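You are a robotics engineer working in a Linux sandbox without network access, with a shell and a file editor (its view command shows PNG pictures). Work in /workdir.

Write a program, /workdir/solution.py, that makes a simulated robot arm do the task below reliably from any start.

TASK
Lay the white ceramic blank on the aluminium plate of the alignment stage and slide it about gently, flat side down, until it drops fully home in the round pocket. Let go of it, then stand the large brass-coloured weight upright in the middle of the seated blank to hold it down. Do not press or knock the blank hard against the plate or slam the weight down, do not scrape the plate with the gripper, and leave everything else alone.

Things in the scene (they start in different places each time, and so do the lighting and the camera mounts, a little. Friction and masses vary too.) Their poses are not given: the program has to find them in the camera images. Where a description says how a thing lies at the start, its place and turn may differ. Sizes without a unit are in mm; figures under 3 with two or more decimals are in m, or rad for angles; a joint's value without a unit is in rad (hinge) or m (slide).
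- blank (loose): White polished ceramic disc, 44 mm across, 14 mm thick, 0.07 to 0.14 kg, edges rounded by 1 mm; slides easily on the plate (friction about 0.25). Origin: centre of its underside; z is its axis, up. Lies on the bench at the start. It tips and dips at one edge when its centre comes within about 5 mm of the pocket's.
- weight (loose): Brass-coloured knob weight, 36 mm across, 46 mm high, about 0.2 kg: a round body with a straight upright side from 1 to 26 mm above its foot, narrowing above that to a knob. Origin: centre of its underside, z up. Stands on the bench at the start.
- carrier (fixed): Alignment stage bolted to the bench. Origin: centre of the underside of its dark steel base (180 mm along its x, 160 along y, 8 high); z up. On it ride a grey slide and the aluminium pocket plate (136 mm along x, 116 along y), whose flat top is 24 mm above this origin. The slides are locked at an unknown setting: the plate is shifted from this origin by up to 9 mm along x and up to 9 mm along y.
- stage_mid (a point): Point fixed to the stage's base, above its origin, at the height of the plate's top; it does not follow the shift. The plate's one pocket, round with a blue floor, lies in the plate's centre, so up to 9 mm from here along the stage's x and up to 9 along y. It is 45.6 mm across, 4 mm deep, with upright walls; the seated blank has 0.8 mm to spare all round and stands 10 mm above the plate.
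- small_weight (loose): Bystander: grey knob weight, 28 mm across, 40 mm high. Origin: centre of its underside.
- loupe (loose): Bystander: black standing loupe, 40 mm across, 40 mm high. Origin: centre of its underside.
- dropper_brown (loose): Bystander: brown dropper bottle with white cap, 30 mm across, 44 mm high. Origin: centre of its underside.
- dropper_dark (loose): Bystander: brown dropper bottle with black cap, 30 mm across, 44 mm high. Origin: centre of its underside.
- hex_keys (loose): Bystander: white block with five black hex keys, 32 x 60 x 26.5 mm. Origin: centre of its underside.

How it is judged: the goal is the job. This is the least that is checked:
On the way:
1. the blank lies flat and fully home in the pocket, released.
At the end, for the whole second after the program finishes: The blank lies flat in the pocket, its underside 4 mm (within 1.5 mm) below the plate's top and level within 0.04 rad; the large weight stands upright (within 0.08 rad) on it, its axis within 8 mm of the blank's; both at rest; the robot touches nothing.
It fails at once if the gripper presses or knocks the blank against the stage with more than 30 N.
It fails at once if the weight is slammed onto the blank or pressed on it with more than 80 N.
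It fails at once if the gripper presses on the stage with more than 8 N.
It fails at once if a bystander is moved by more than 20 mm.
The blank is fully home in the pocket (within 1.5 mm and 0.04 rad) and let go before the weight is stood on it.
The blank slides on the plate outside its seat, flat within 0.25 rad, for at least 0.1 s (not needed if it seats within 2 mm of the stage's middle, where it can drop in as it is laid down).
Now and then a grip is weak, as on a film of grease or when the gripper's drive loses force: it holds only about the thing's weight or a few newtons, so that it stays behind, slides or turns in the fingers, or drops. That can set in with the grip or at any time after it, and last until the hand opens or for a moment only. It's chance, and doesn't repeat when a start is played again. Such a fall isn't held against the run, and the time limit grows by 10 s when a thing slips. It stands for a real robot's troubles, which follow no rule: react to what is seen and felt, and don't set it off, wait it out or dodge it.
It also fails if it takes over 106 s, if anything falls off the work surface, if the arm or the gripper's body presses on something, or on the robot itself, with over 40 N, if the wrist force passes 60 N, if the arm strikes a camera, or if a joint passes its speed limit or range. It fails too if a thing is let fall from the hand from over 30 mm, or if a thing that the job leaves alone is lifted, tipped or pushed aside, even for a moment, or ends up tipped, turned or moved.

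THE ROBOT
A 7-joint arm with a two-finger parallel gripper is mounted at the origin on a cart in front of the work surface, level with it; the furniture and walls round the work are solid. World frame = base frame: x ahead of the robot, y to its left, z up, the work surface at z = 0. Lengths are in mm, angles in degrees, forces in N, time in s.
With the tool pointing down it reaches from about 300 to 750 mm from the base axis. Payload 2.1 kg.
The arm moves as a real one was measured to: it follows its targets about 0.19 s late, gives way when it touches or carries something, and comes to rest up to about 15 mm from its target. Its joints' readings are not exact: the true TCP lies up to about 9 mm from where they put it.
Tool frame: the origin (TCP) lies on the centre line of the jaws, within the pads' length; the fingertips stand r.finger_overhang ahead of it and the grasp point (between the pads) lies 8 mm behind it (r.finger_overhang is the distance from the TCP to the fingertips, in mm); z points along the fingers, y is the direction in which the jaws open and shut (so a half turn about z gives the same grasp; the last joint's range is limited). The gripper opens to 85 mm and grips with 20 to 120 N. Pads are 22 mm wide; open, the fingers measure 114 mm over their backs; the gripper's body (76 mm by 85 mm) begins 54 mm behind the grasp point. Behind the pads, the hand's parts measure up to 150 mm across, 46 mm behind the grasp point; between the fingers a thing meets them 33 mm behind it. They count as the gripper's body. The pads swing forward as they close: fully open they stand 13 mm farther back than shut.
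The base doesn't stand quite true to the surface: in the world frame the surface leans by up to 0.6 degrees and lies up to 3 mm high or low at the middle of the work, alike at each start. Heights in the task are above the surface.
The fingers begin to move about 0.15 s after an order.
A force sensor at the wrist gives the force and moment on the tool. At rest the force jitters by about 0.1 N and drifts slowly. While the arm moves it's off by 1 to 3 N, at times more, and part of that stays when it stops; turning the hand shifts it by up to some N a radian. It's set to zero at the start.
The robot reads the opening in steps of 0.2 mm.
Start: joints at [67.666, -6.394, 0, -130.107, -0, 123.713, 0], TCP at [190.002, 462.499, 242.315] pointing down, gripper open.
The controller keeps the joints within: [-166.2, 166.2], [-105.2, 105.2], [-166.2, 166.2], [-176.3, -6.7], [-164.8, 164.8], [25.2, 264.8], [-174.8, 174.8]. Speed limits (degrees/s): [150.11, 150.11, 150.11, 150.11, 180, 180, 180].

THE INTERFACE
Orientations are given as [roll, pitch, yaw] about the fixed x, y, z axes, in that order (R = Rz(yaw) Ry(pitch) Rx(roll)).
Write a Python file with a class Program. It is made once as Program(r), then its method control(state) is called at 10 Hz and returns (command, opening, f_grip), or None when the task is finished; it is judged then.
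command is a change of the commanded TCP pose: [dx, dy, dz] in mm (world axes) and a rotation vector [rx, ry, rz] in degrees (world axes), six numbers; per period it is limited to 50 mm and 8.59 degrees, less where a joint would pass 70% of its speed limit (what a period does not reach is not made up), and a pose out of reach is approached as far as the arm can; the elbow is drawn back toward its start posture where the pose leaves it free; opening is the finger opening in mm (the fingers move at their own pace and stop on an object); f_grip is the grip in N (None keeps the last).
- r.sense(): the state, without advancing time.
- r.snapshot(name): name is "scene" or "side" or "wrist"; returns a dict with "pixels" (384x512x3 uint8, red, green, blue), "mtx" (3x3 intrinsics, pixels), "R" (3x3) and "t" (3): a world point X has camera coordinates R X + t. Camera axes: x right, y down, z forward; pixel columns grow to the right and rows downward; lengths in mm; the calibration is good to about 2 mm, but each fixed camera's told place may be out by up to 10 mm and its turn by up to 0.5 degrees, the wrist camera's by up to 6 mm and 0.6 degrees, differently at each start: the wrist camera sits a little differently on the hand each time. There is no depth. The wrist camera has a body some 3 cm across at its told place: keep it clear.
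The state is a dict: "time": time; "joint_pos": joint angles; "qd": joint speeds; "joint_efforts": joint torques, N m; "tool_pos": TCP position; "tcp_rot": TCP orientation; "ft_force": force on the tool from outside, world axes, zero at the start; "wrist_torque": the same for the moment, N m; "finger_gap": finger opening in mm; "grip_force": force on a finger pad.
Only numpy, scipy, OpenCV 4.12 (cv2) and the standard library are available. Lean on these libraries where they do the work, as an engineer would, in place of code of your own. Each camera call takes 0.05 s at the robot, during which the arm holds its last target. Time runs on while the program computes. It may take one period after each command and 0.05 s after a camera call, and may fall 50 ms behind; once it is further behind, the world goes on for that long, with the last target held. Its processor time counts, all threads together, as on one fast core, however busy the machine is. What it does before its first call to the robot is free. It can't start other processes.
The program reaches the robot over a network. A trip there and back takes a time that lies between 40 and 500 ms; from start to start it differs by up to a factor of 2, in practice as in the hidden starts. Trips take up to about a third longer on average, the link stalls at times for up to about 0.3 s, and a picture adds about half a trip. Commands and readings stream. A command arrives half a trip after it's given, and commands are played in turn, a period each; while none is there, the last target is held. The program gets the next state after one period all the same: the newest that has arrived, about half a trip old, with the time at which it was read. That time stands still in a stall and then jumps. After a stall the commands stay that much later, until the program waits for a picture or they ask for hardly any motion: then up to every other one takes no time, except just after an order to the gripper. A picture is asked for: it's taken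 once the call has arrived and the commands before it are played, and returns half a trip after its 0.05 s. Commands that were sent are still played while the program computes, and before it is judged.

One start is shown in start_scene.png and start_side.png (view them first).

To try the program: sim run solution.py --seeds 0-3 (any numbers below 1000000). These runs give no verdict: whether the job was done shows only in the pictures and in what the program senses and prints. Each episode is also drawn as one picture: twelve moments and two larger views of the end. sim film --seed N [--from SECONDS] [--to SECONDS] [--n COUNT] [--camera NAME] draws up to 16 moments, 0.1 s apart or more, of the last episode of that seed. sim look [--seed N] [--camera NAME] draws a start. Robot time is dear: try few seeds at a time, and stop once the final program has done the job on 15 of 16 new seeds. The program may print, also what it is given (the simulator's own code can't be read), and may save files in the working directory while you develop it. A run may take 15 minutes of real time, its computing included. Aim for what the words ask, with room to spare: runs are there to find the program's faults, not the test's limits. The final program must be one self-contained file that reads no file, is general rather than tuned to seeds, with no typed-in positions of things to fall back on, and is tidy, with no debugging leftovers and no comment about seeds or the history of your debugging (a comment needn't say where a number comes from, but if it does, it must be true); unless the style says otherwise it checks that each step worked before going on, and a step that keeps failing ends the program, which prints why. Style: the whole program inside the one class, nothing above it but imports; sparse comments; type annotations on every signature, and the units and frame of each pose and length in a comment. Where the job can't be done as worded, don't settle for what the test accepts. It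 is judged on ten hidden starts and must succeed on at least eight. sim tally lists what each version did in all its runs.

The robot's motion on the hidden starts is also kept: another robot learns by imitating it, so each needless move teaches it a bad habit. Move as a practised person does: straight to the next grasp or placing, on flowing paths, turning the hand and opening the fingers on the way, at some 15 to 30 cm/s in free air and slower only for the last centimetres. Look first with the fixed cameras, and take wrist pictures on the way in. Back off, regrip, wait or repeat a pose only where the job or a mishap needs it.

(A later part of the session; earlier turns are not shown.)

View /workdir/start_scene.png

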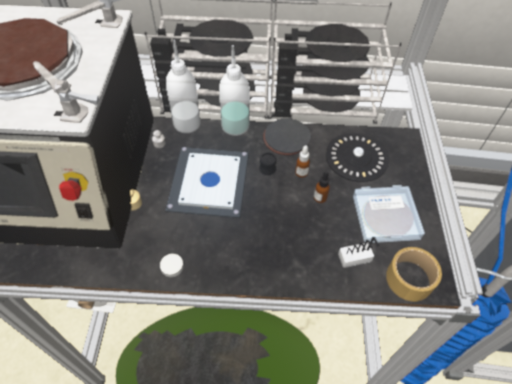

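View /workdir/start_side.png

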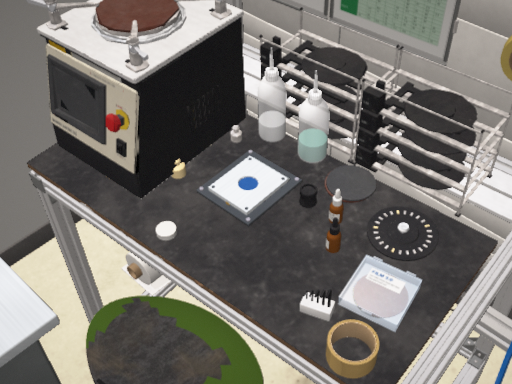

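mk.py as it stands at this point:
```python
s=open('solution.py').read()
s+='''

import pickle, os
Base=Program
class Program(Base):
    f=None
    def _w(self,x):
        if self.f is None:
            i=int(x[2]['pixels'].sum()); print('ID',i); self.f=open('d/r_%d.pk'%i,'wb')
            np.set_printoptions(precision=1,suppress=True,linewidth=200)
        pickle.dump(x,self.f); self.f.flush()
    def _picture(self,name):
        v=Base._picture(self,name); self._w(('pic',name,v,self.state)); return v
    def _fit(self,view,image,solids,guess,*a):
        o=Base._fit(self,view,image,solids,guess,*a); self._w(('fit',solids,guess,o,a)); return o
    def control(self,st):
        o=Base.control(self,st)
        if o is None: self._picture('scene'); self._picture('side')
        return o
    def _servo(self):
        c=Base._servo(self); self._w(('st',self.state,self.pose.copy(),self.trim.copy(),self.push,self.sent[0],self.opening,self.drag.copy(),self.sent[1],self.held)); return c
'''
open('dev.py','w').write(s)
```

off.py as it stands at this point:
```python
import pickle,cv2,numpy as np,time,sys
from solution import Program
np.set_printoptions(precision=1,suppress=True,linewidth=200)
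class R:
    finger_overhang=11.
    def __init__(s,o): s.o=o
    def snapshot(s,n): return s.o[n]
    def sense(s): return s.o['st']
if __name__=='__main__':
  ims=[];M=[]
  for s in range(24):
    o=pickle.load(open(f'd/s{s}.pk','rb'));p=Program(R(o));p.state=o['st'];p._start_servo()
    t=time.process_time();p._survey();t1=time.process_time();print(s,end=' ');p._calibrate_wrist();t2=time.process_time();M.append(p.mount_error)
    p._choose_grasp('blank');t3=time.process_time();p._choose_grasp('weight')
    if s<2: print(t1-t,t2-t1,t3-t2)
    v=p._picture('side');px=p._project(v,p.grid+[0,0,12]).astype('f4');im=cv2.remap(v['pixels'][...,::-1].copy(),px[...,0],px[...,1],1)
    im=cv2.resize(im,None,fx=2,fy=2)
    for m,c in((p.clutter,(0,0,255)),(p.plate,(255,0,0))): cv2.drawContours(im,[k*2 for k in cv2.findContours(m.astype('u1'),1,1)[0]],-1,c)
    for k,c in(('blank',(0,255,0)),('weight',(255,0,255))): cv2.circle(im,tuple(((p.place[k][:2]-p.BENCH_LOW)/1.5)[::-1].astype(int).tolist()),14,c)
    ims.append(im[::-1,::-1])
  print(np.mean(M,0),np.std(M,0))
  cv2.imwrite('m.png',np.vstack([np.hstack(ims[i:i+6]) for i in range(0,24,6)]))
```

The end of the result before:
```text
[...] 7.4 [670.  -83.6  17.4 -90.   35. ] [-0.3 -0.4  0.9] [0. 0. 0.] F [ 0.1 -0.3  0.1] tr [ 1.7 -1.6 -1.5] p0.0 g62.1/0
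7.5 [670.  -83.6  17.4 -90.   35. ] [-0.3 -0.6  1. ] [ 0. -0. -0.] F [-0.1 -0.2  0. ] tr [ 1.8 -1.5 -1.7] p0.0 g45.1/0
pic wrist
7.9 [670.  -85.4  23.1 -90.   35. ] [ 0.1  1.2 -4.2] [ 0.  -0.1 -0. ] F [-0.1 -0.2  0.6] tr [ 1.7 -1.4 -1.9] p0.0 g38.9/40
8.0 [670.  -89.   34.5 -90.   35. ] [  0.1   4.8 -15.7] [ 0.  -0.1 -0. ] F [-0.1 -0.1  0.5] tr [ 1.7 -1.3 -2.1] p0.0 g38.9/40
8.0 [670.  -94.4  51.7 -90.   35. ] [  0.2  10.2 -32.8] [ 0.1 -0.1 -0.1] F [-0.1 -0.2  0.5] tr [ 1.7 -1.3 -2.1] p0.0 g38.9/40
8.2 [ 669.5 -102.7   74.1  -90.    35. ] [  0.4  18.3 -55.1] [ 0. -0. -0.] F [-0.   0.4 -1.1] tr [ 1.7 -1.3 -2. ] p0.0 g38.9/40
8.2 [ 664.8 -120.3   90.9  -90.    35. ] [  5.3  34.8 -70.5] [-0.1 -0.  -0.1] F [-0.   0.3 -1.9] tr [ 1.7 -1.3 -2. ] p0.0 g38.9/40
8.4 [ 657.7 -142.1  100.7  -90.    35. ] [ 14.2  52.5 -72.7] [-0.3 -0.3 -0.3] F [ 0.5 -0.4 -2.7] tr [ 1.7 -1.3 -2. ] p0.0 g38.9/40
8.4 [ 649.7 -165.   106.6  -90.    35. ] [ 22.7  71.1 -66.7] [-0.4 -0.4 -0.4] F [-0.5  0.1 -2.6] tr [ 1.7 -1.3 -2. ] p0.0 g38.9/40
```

```bash
cd /workdir; for cfg in "9 3" "14 -9"; do set -- $cfg; python3 mk.py; cat >> dev.py <<E
    once=True
    def _carry(self,o):
        x=yield from Base._carry(self,o)
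        if self.once: self.in_hand=self.in_hand+[0,$2,0]; self.once=False
        return x
E
sim run dev.py --seeds $1 | awk '/^seed [0-9]+:/{s=$2; sub(":","",s)} /^ *ID/{system("mv d/r_"$2".pk d/r"s".pk"); next} !/drawn|printed:/{print}'; done; python3 show.py 14; python3 show.py 9 12 20 2
```

View /workdir/m2.png

```text
seed 9: ran (28.96 s, 0.07 s of it while the program computed)
  peaks (forces smoothed over 0.04 s; joint_speed as a share of its limit): {'wrist_N': 5.78, 'joint_speed': 0.34}
    mount [-0.4  2.5  1.8] 0.7444444444444445
    grasp blank [ 479.3 -125.8   -3. ] -90.0 25.0 0.0 0.0
    blank [ 481.3 -143.9   -0.7] 0.8888888888888888 [  2.  -18.1   2.3]
    blank [ 480.9 -143.1   -0.7] 1.0 [-0.5  0.8 -0. ]
    closed [ 9.   0.  15.4] 40.778999999999996 [ 0.8 -0.9 -0.3]
      in hand [ 8.9  0.3 15.1] 0.8111111111111111
    plate [ 546.6 -322.2   21.3] [ -0.8 -17.8   0.3] 2 0.02
      in hand [ 9.   0.1 15.9] 0.7666666666666667
    touch [-0.6  0.6  0.1]
    plate [ 546.7 -320.3   21. ] [ 0.1  1.9 -0.3] 2 0.02
    drop 4.0 [-3.3 -0.7 -4. ]
    plate [ 547.1 -320.8   21.7] [ 0.3 -0.4  0.8] 2 0.04
    placed blank [-0.3 -0.8  0. ] 0.8666666666666667
    grasp weight [ 612.2 -185.    -2.3] -130.0 20.0 1.385764612859938 0.0
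    weight [ 605.3 -193.9    3.4] 0.9222222222222223 [-6.9 -9.   5.7]
    weight [ 604.9 -192.9    0.6] 1.0 [-0.4  1.1 -2.8]
    closed [ 8.   0.  18.4] 33.534 [ 1.1 -1.2 -0.3]
      in hand [ 8.   0.2 19.7] 0.7
    plate [ 547.5 -321.5   22.9] [ 0.4 -0.8  1.1] 4 0.39
      in hand [ 8.4  0.7 20.2] 0.8333333333333334
    touch [ 3.4 -1.3  0.1]
    plate [ 547.5 -320.8   22.8] [-0.   0.7 -0.1] 4 0.29
    placed weight [ 3.6 -3.5  0. ] 0.9555555555555556
    Done: the blank is home and the weight stands on it.
1 run
seed 14: ran (46.67 s, 0.37 s of it while the program computed)
  peaks (forces smoothed over 0.04 s; joint_speed as a share of its limit): {'wrist_N': 6.38, 'joint_speed': 0.46}
    mount [-3.   1.7  1.7] 0.6722222222222223
    grasp blank [479.5 -66.   -3. ] -90.0 40.0 1.5558122705651418 0.0
    blank [476.  -81.   -2.2] 0.9888888888888889 [ -3.5 -15.1   0.8]
    blank [476.8 -79.7  -2.3] 1.0 [ 0.8  1.3 -0.1]
    closed [14.1  0.  13.4] 40.778999999999996 [ 0.4 -0.1 -0. ]
      in hand [13.2  0.7 13.7] 0.8
    plate [ 573.4 -347.7   18. ] [ -7.4 -13.2  -3. ] 2 0.15
      in hand [13.8  0.4 14.4] 0.8555555555555555
    touch [-0.7 -0.3  0.3]
    plate [ 574.4 -346.5   18.3] [1.  1.2 0.3] 2 0.02
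    drop 8.9 [-0.2  0.   0. ]
    23.4 s: the blank did not drop into the pocket
    again [ 568.4 -346.8   12.6] 0.9333333333333333
    grasp blank [ 568.4 -346.8   12.6] -90.0 10.0 0.0 0.0
    plate [ 576.2 -349.2   21. ] [ 1.8 -2.8  2.7] 2 0.13
    blank [ 570.1 -349.5   21. ] 1.0 [-0.1  0.1  5.8]
    plate [ 577.  -347.4   21.3] [0.8 1.9 0.3] 2 0.02
    blank [ 570.5 -347.7   21.3] 0.5777777777777777 [-0.4 -0.1  0. ]
    closed [ 2.9  0.  16.2] 40.778999999999996 [0.4 0.1 0.5]
      in hand [ 4.9  1.2 19. ] 0.6555555555555556
    plate [ 576.3 -349.1   21.5] [-0.6 -1.8  0.1] 3 0.38
      in hand [ 5.9  1.6 20.1] 0.6666666666666666
    touch [ 0.5 -0.6  0.4]
    plate [ 576.7 -347.3   21.4] [ 0.3  1.9 -0. ] 2 0.0
    drop 1.4 [-0.1 -0.7 -3.7]
    plate [ 576.9 -347.8   21.8] [ 0.2 -0.5  0.4] 2 0.02
    placed blank [-0.6  0.1  0. ] 0.8666666666666667
    grasp weight [ 610.9 -186.3   -2.2] -90.0 15.0 0.0 0.0
    weight [ 613.9 -187.4    0.5] 1.0 [ 2.9 -1.   2.7]
    weight [ 614.2 -186.2   -1.7] 0.9111111111111111 [ 0.3  1.2 -2.2]
    closed [ 5.5  0.  18.7] 33.741 [ 2.5 -0.2 -0.2]
      in hand [ 5.   0.4 18.8] 0.7666666666666667
    plate [ 576.  -349.4   21. ] [-0.9 -1.7 -0.8] 3 0.19
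      in hand [ 5.7  0.8 19.7] 0.8
    touch [-0.1  2.5  1. ]
    plate [ 575.9 -349.    21.1] [-0.1  0.4  0.1] 2 0.0
    placed weight [0.3 0.4 0. ] 0.7444444444444445
    Done: the blank is home and the weight stands on it.
1 run
12.1 [ 547.6 -330.    38.9  -90.    25. ] [-0.9 -3.3  0. ] [ 0. -0. -0.] F [-1.   0.  -0.9] tr [ 2.  -2.2 -0.4] p1.7 g40.8/41
12.3 [ 548.1 -327.7   38.9  -90.    25. ] [-1.1 -5.5 -0. ] [-0. -0. -0.] F [-0.9 -0.3  0.5] tr [ 2.  -2.  -0.4] p2.4 g40.8/41
12.5 [ 548.6 -325.3   38.9  -90.    25. ] [-0.9 -7.1 -0.1] [-0.1 -0.  -0. ] F [-1.4 -0.9  1.9] tr [ 2.  -1.3 -0.4] p2.5 g40.8/41
12.7 [ 549.1 -323.    38.9  -90.    25. ] [-0.5 -8.3 -0.2] [-0.1 -0.1 -0.1] F [-1.2 -1.4  2.5] tr [ 1.9 -0.4 -0.4] p2.2 g40.8/41
12.9 [ 549.6 -320.7   38.9  -90.    25. ] [ 0.2 -8.3 -0.2] [-0.2 -0.1 -0.1] F [-1.3 -1.5  2.6] tr [ 1.7  0.7 -0.4] p1.9 g40.8/41
13.1 [ 549.9 -319.3   38.9  -90.    25. ] [ 1.  -6.5 -0.2] [-0.1 -0.2 -0.1] F [-1.5 -1.3  2.2] tr [ 1.2  1.6 -0.4] p1.7 g40.8/41
13.3 [ 550.  -318.7   38.9  -90.    25. ] [ 1.6 -3.7 -0.3] [-0.1 -0.2 -0.1] F [-0.9 -1.4  2.1] tr [ 0.6  2.1 -0.4] p1.6 g40.8/41
13.5 [ 550.  -318.7   38.9  -90.    25. ] [ 1.9 -0.7 -0.2] [-0.  -0.2 -0. ] F [-0.8 -0.7  1.7] tr [ 0.1  2.3 -0.4] p1.6 g40.8/41
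13.7 [ 550.  -318.7   38.9  -90.    25. ] [ 1.8  1.1 -0.2] [ 0.  -0.2 -0. ] F [-0.5 -0.9  1.3] tr [-0.4  2.  -0.4] p1.7 g40.8/41
13.9 [ 550.  -318.7   38.9  -90.    25. ] [ 1.4  1.8 -0.2] [ 0.  -0.1 -0. ] F [-0.3 -1.   1.2] tr [-0.9  1.5 -0.4] p1.9 g40.8/41
14.1 [ 550.  -318.7   38.9  -90.    25. ] [ 1.2  2.  -0.2] [ 0.1 -0.1 -0. ] F [-0.2 -0.7  1.4] tr [-1.2  1.  -0.4] p2.1 g40.8/41
14.3 [ 550.  -318.7   38.9  -90.    25. ] [ 1.1  2.  -0.2] [ 0.1 -0.1 -0. ] F [ 0.1 -0.4  1.2] tr [-1.5  0.4 -0.4] p2.3 g40.8/41
14.5 [ 550.  -318.7   38.9  -90.    25. ] [ 1.   2.  -0.2] [ 0.  -0.1  0. ] F [-0.1 -0.1  1.2] tr [-1.8 -0.2 -0.4] p2.5 g40.8/41
14.7 [ 550.  -318.7   38.9  -90.    25. ] [ 0.9  1.8 -0.2] [ 0.  -0.1  0. ] F [-0.3  0.   1.4] tr [-2.1 -0.7 -0.4] p2.6 g40.8/41
14.9 [ 550.5 -318.2   38.9  -90.    25. ] [ 0.1  1.  -0.2] [-0.  -0.1  0.1] F [-0.2  0.2  1.6] tr [-2.3 -1.1 -0.4] p2.7 g40.8/41
15.1 [ 549.3 -317.9   38.9  -90.    25. ] [ 0.9  0.2 -0.2] [-0.  -0.   0.1] F [-0.3  0.3  1.7] tr [-2.4 -1.4 -0.4] p2.7 g40.8/41
15.3 [ 548.8 -319.1   38.9  -90.    25. ] [ 1.3  1.2 -0.2] [-0.1 -0.   0. ] F [-0.2  0.1  1.3] tr [-2.4 -1.5 -0.4] p2.8 g40.8/41
15.5 [ 549.7 -320.1   38.9  -90.    25. ] [ 0.1  2.1 -0.3] [-0. -0.  0.] F [0.1 0.  2.4] tr [-2.5 -1.6 -0.4] p2.7 g40.8/41
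15.7 [ 551.1 -319.8   38.9  -90.    25. ] [-2.   1.1 -0.5] [-0.  0. -0.] F [-0.6 -0.2 -0.9] tr [-2.6 -1.8 -0.4] p3.1 g40.8/41
15.9 [ 546.7 -319.4   34.8  -90.    25. ] [0. 0. 0.] [0.  0.3 0. ] F [-2.1  1.   2.8] tr [-1.7 -1.7 -0.4] p0.0 g40.8/41
16.1 [ 546.7 -319.4   34.8  -90.    25. ] [ 0.3 -0.2  0.1] [-0.   0.3  0. ] F [-1.1  0.2  0.6] tr [-0.6 -1.6 -0.5] p0.0 g40.8/41
16.3 [ 546.7 -322.    40.3  -90.    25. ] [ 0.1  2.5 -5.5] [0.1 0.3 0. ] F [-0.7 -0.1 -0. ] tr [-0.1 -1.6 -0.5] p0.0 g50.3/0
16.5 [ 546.7 -332.    61.8  -90.    25. ] [ -0.5  11.8 -27. ] [ 0.2  0.2 -0.1] F [-0.9 -0.2  0. ] tr [ 0.2 -1.5 -0.3] p0.0 g61.9/0
16.7 [ 546.7 -338.5   75.6  -90.    25. ] [  0.6  17.  -39.4] [ 0.1  0.1 -0.2] F [-1.1  0.1 -0.7] tr [ 0.2 -1.5 -0.1] p0.0 g62.1/0
pic wrist
17.2 [ 546.9 -349.    99.3  -90.1   25. ] [  4.2   7.1 -22.9] [-0.6 -0.9 -0.2] F [-1.4 -0.6  0.6] tr [-0.9 -0.8  0.2] p0.0 g62.1/0
17.4 [ 560.  -314.9  109.9 -101.1   23.6] [ -9.6 -27.4 -31.6] [ 0.7 -0.9 10.9] F [-1.1 -0.3 -0.5] tr [-1.2 -0.6  0.4] p0.0 g60.7/0
17.6 [ 574.2 -270.2  105.7 -113.1   22.1] [-23.4 -75.9 -17.5] [ 2.2 -1.  22.3] F [-0.2 -1.6 -0.1] tr [-1.2 -0.6  0.4] p0.0 g54.0/0
17.8 [ 586.2 -232.1  101.1 -123.1   20.9] [ -24.1 -101.8    5.5] [ 2.9 -1.3 24.8] F [-1.2 -2.7 -0. ] tr [-1.2 -0.6  0.4] p0.0 g54.0/0
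18.0 [ 594.4 -206.3   97.9 -129.9   20. ] [ -9.5 -76.5  10.5] [ 2.4 -1.5 19.9] F [ 0.3 -0.9 -0.2] tr [-1.2 -0.6  0.4] p0.0 g54.0/0
pic wrist
18.5 [ 596.1 -204.3   86.2 -130.    20. ] [ 1.8  5.4 10.6] [0.3 0.5 1.7] F [-1.2  1.  -0.2] tr [-1.7 -1.1  0.5] p0.0 g54.0/0
18.7 [ 599.3 -200.8   62.8 -130.    20. ] [-4.   0.5 35.2] [0.2 0.6 0.7] F [-0.6 -0.1  0.1] tr [-2.  -2.1  0.3] p0.0 g54.0/0
18.9 [ 601.7 -198.1   45.4 -130.    20. ] [-7.2 -3.6 48.6] [0.1 0.4 0.2] F [-0.5  1.4  1.1] tr [-2.  -2.3  0.3] p0.0 g54.0/0
19.1 [ 602.7 -197.1   38.7 -130.    20. ] [-8.7 -4.2 32.8] [-0.   0.5 -0.1] F [-2.1 -1.   0.7] tr [-2.  -2.3  0.3] p0.0 g54.0/0
pic wrist
19.6 [ 603.7 -195.4   33.  -130.    20. ] [-5.  -1.7  4.3] [ 0.1  0.6 -0.2] F [-1.2 -0.  -0.4] tr [-0.9 -2.3  0.7] p0.0 g54.0/0
19.8 [ 604.7 -193.7   27.4 -130.    20. ] [-4.3 -4.2 11.3] [-0.   0.4 -0.2] F [-0.8  0.2  0.1] tr [-0.1 -2.   0.5] p0.0 g54.0/0
```

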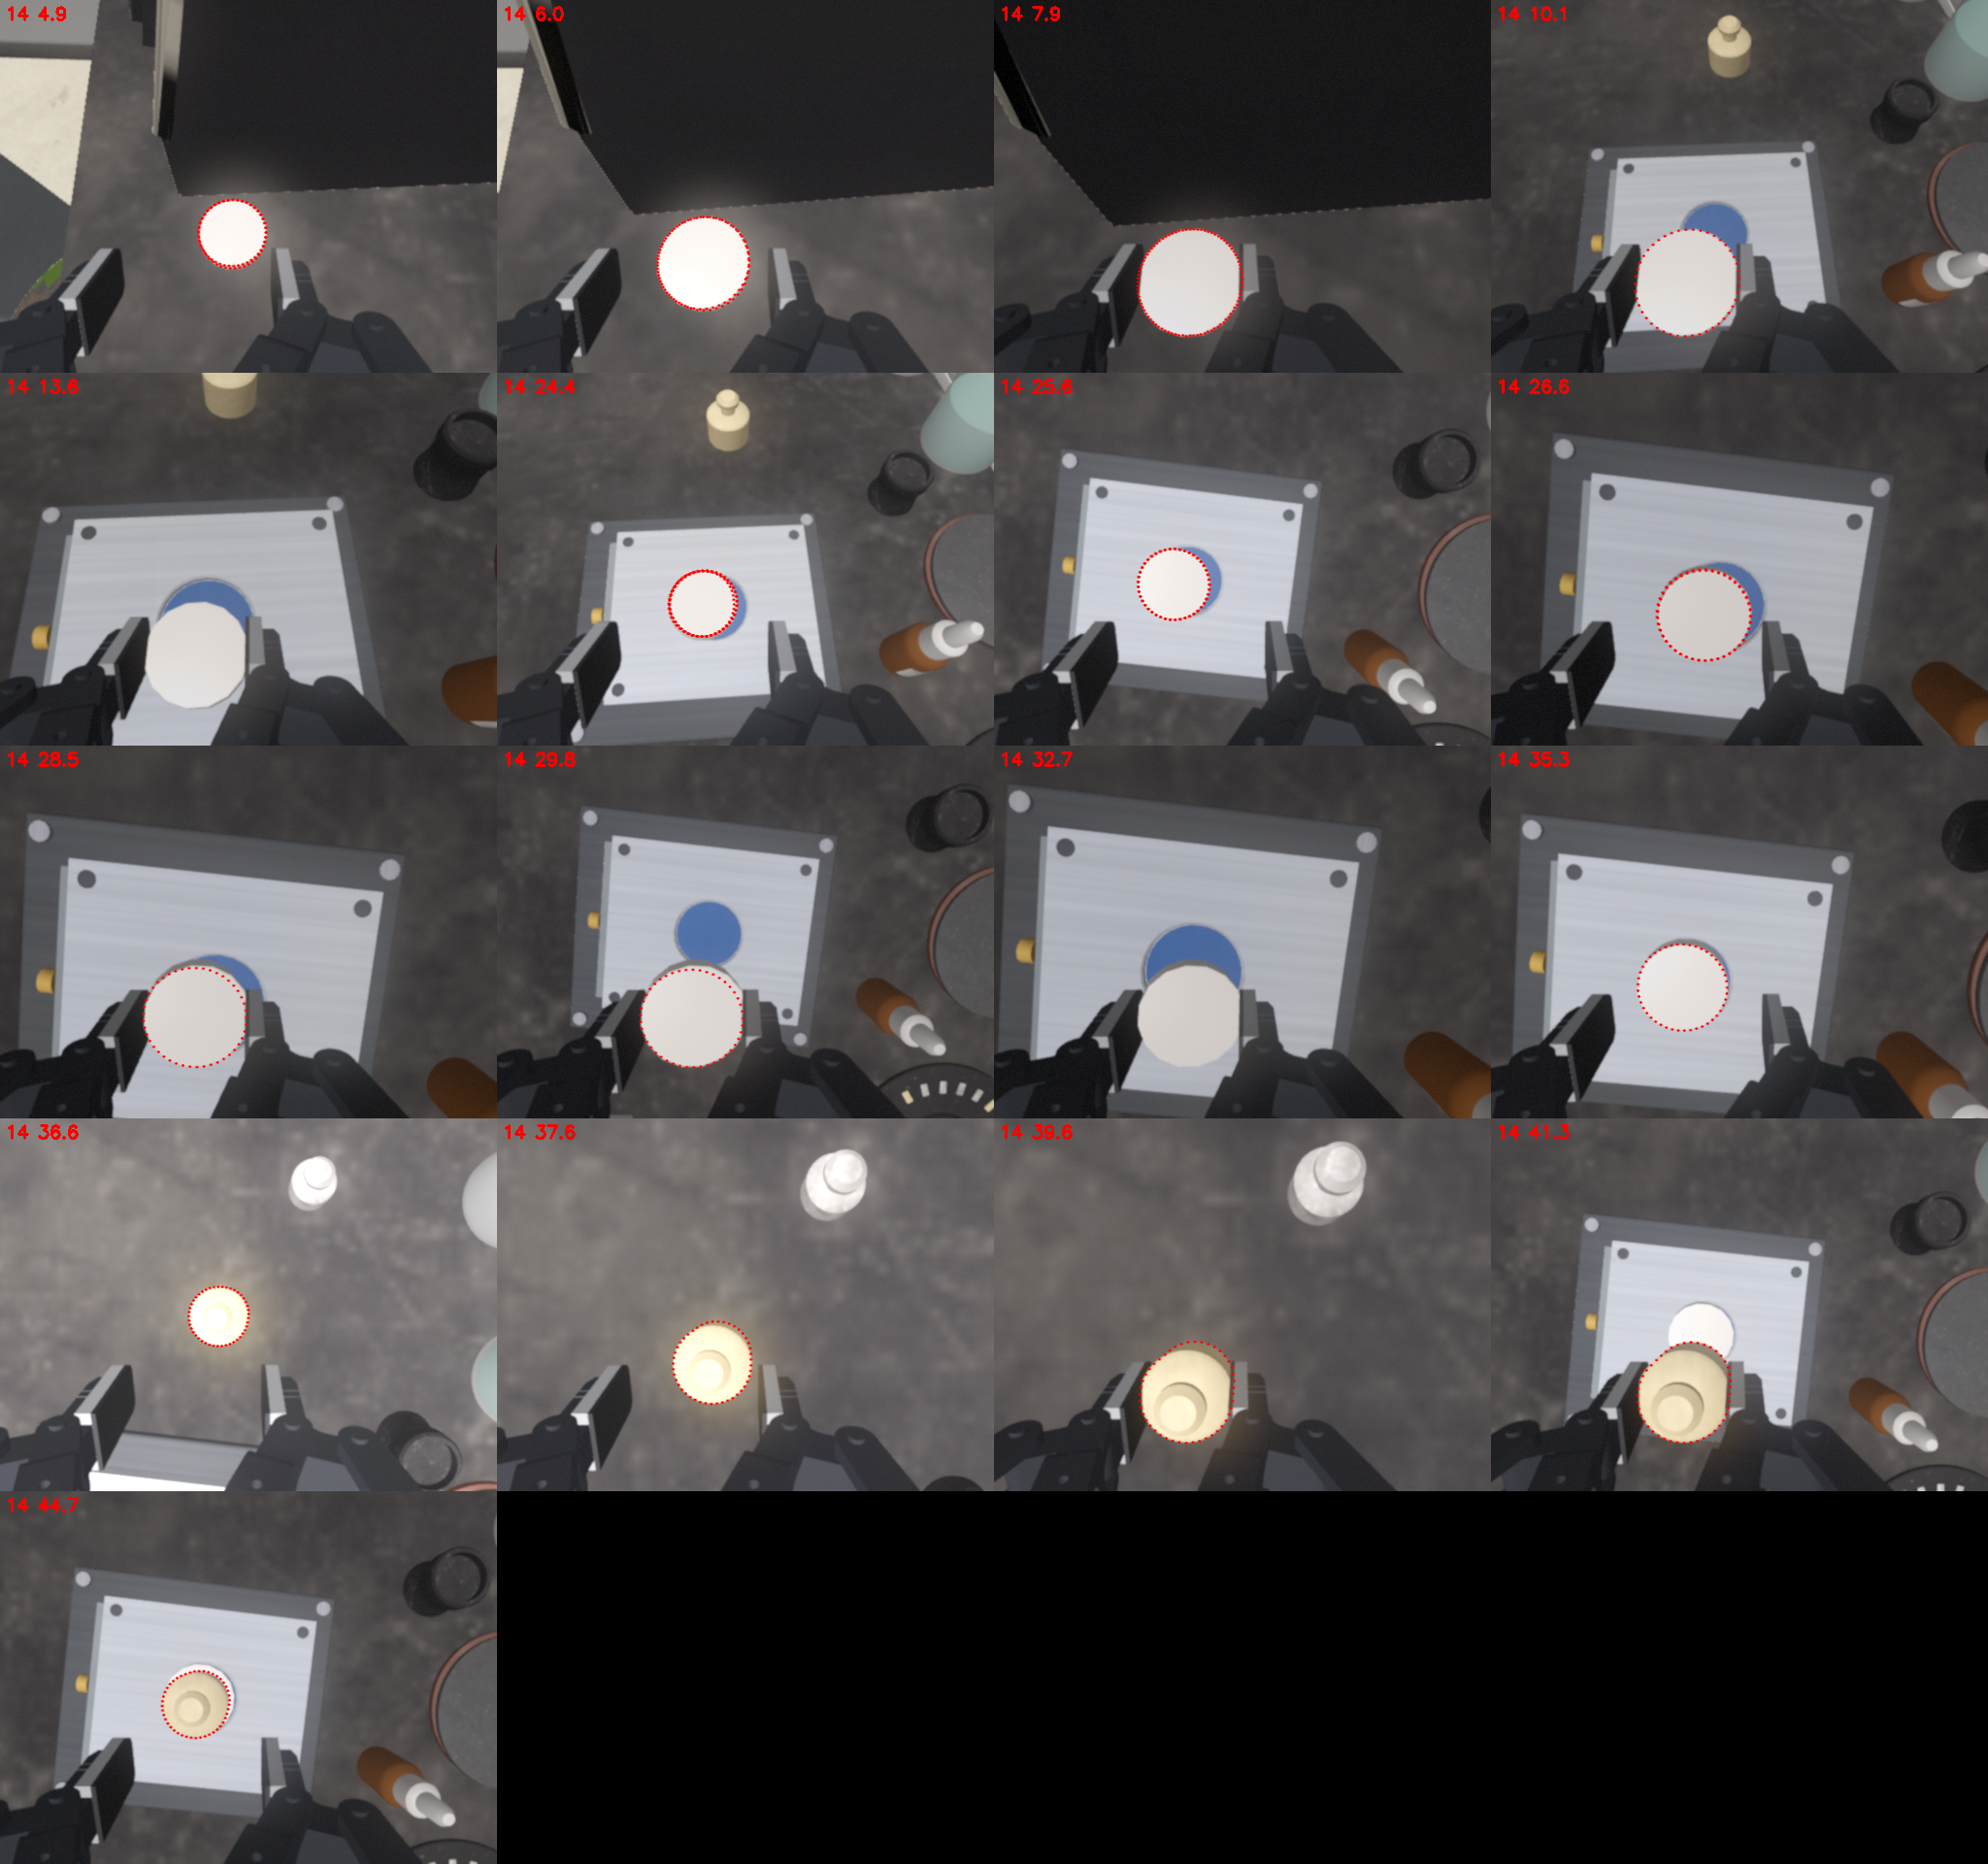

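```bash
cd /workdir; cat > sc.py <<'E'
from off import *
for s in range(24):
    o=pickle.load(open(f'd/s{s}.pk','rb'));p=Program(R(o));p.state=o['st'];p._survey();out=[]
    for n in('scene','side'):
        v=p._picture(n);m=p._colour_masks(v)
        for k in('blank','weight','pocket'): out.append(k[0]+' '+' '.join('%.2f'%a+('(%d,%d)'%tuple(q[:2]) if i else '') for i,(a,q) in enumerate(p._spot(v,m,k,24. if k=='pocket' else 0.))))
    print(s,' | '.join(out))
E
python3 sc.py
```

```text
0 b 0.93 0.62(468,-510) 0.46(761,-157) | w 0.75 | p 0.82 | b 0.90 0.59(461,-517) 0.46(739,-156) | w 0.84 | p 0.83
1 b 0.92 0.64(501,-512) 0.49(756,-126) | w 0.84 | p 0.85 | b 0.92 0.58(497,-531) | w 0.82 | p 0.83
2 b 0.95 0.64(508,-506) 0.49(746,-135) | w 0.70 | p 0.82 | b 0.91 0.47(760,-130) | w 0.58 | p 0.89
3 b 0.89 0.61(481,-507) 0.47(763,-148) | w 0.72 | p 0.86 | b 0.77 0.58(478,-525) | w 0.63 | p 0.86
4 b 0.93 0.47(705,-85) | w 0.72 | p 0.82 | b 0.78 | w 0.59 | p 0.84
5 b 0.96 0.60(504,-520) 0.48(747,-167) | w 0.70 | p 0.86 | b 0.93 0.56(494,-527) 0.46(740,-156) | w 0.76 | p 0.90
6 b 0.94 0.60(489,-493) 0.48(749,-155) | w 0.92 | p 0.81 | b 0.92 0.58(485,-502) | w 0.92 | p 0.88
7 b 0.91 0.64(486,-525) 0.47(703,-77) | w 0.75 | p 0.81 | b 0.90 0.60(696,-47) 0.59(489,-517) | w 0.69 | p 0.86
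8 b 0.89 0.45(737,-115) | w 0.74 | p 0.79 | b 0.87 | w 0.58 | p 0.83
9 b 0.96 0.61(465,-500) 0.47(750,-87) | w 0.71 | p 0.82 | b 0.88 0.55(456,-507) | w 0.58 | p 0.81
10 b 0.97 0.60(494,-497) 0.58(754,-170) | w 0.87 | p 0.85 | b 0.95 0.61(482,-495) 0.57(744,-160) | w 0.87 | p 0.84
11 b 0.96 0.63(492,-512) 0.49(690,-160) | w 0.80 | p 0.83 | b 0.94 0.51(705,-140) | w 0.81 | p 0.86
12 b 0.93 0.46(727,-123) | w 0.71 | p 0.81 | b 0.90 | w 0.85 | p 0.87
13 b 0.75 0.61(467,-495) 0.54(713,-123) | w 0.84 | p 0.85 | b 0.82 0.61(457,-509) 0.58(702,-122) | w 0.85 | p 0.85
14 b 0.96 0.62(503,-498) 0.58(683,-78) | w 0.87 | p 0.81 | b 0.96 0.59(675,-86) 0.58(502,-521) | w 0.77 | p 0.88
15 b 0.93 0.59(472,-496) 0.51(701,-147) | w 0.79 | p 0.80 | b 0.90 0.58(466,-506) 0.53(694,-133) | w 0.79 | p 0.84
16 b 0.89 0.63(482,-474) 0.47(745,-77) | w 0.89 | p 0.83 | b 0.80 0.54(492,-480) | w 0.92 | p 0.87
17 b 0.97 0.49(748,-78) | w 0.89 | p 0.83 | b 0.94 0.53(727,-92) | w 0.88 | p 0.82
18 b 0.94 0.61(476,-487) 0.52(753,-130) | w 0.86 | p 0.76 | b 0.92 0.59(466,-488) 0.51(744,-103) | w 0.90 | p 0.82
19 b 0.95 0.62(453,-516) 0.50(712,-101) | w 0.85 | p 0.80 | b 0.94 0.57(466,-529) 0.55(723,-105) | w 0.83 | p 0.84
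20 b 0.92 0.62(733,-110) 0.46(742,-230) | w 0.72 | p 0.83 | b 0.96 0.60(723,-105) | w 0.70 | p 0.84
21 b 0.92 0.60(498,-497) 0.50(746,-170) | w 0.80 | p 0.86 | b 0.88 0.56(485,-510) 0.50(714,-171) | w 0.79 | p 0.85
22 b 0.90 0.46(692,-159) | w 0.69 | p 0.77 | b 0.82 | w 0.60 | p 0.84
23 b 0.98 0.51(724,-104) | w 0.77 | p 0.82 | b 0.94 0.46(704,-106) | w 0.79 | p 0.82
```

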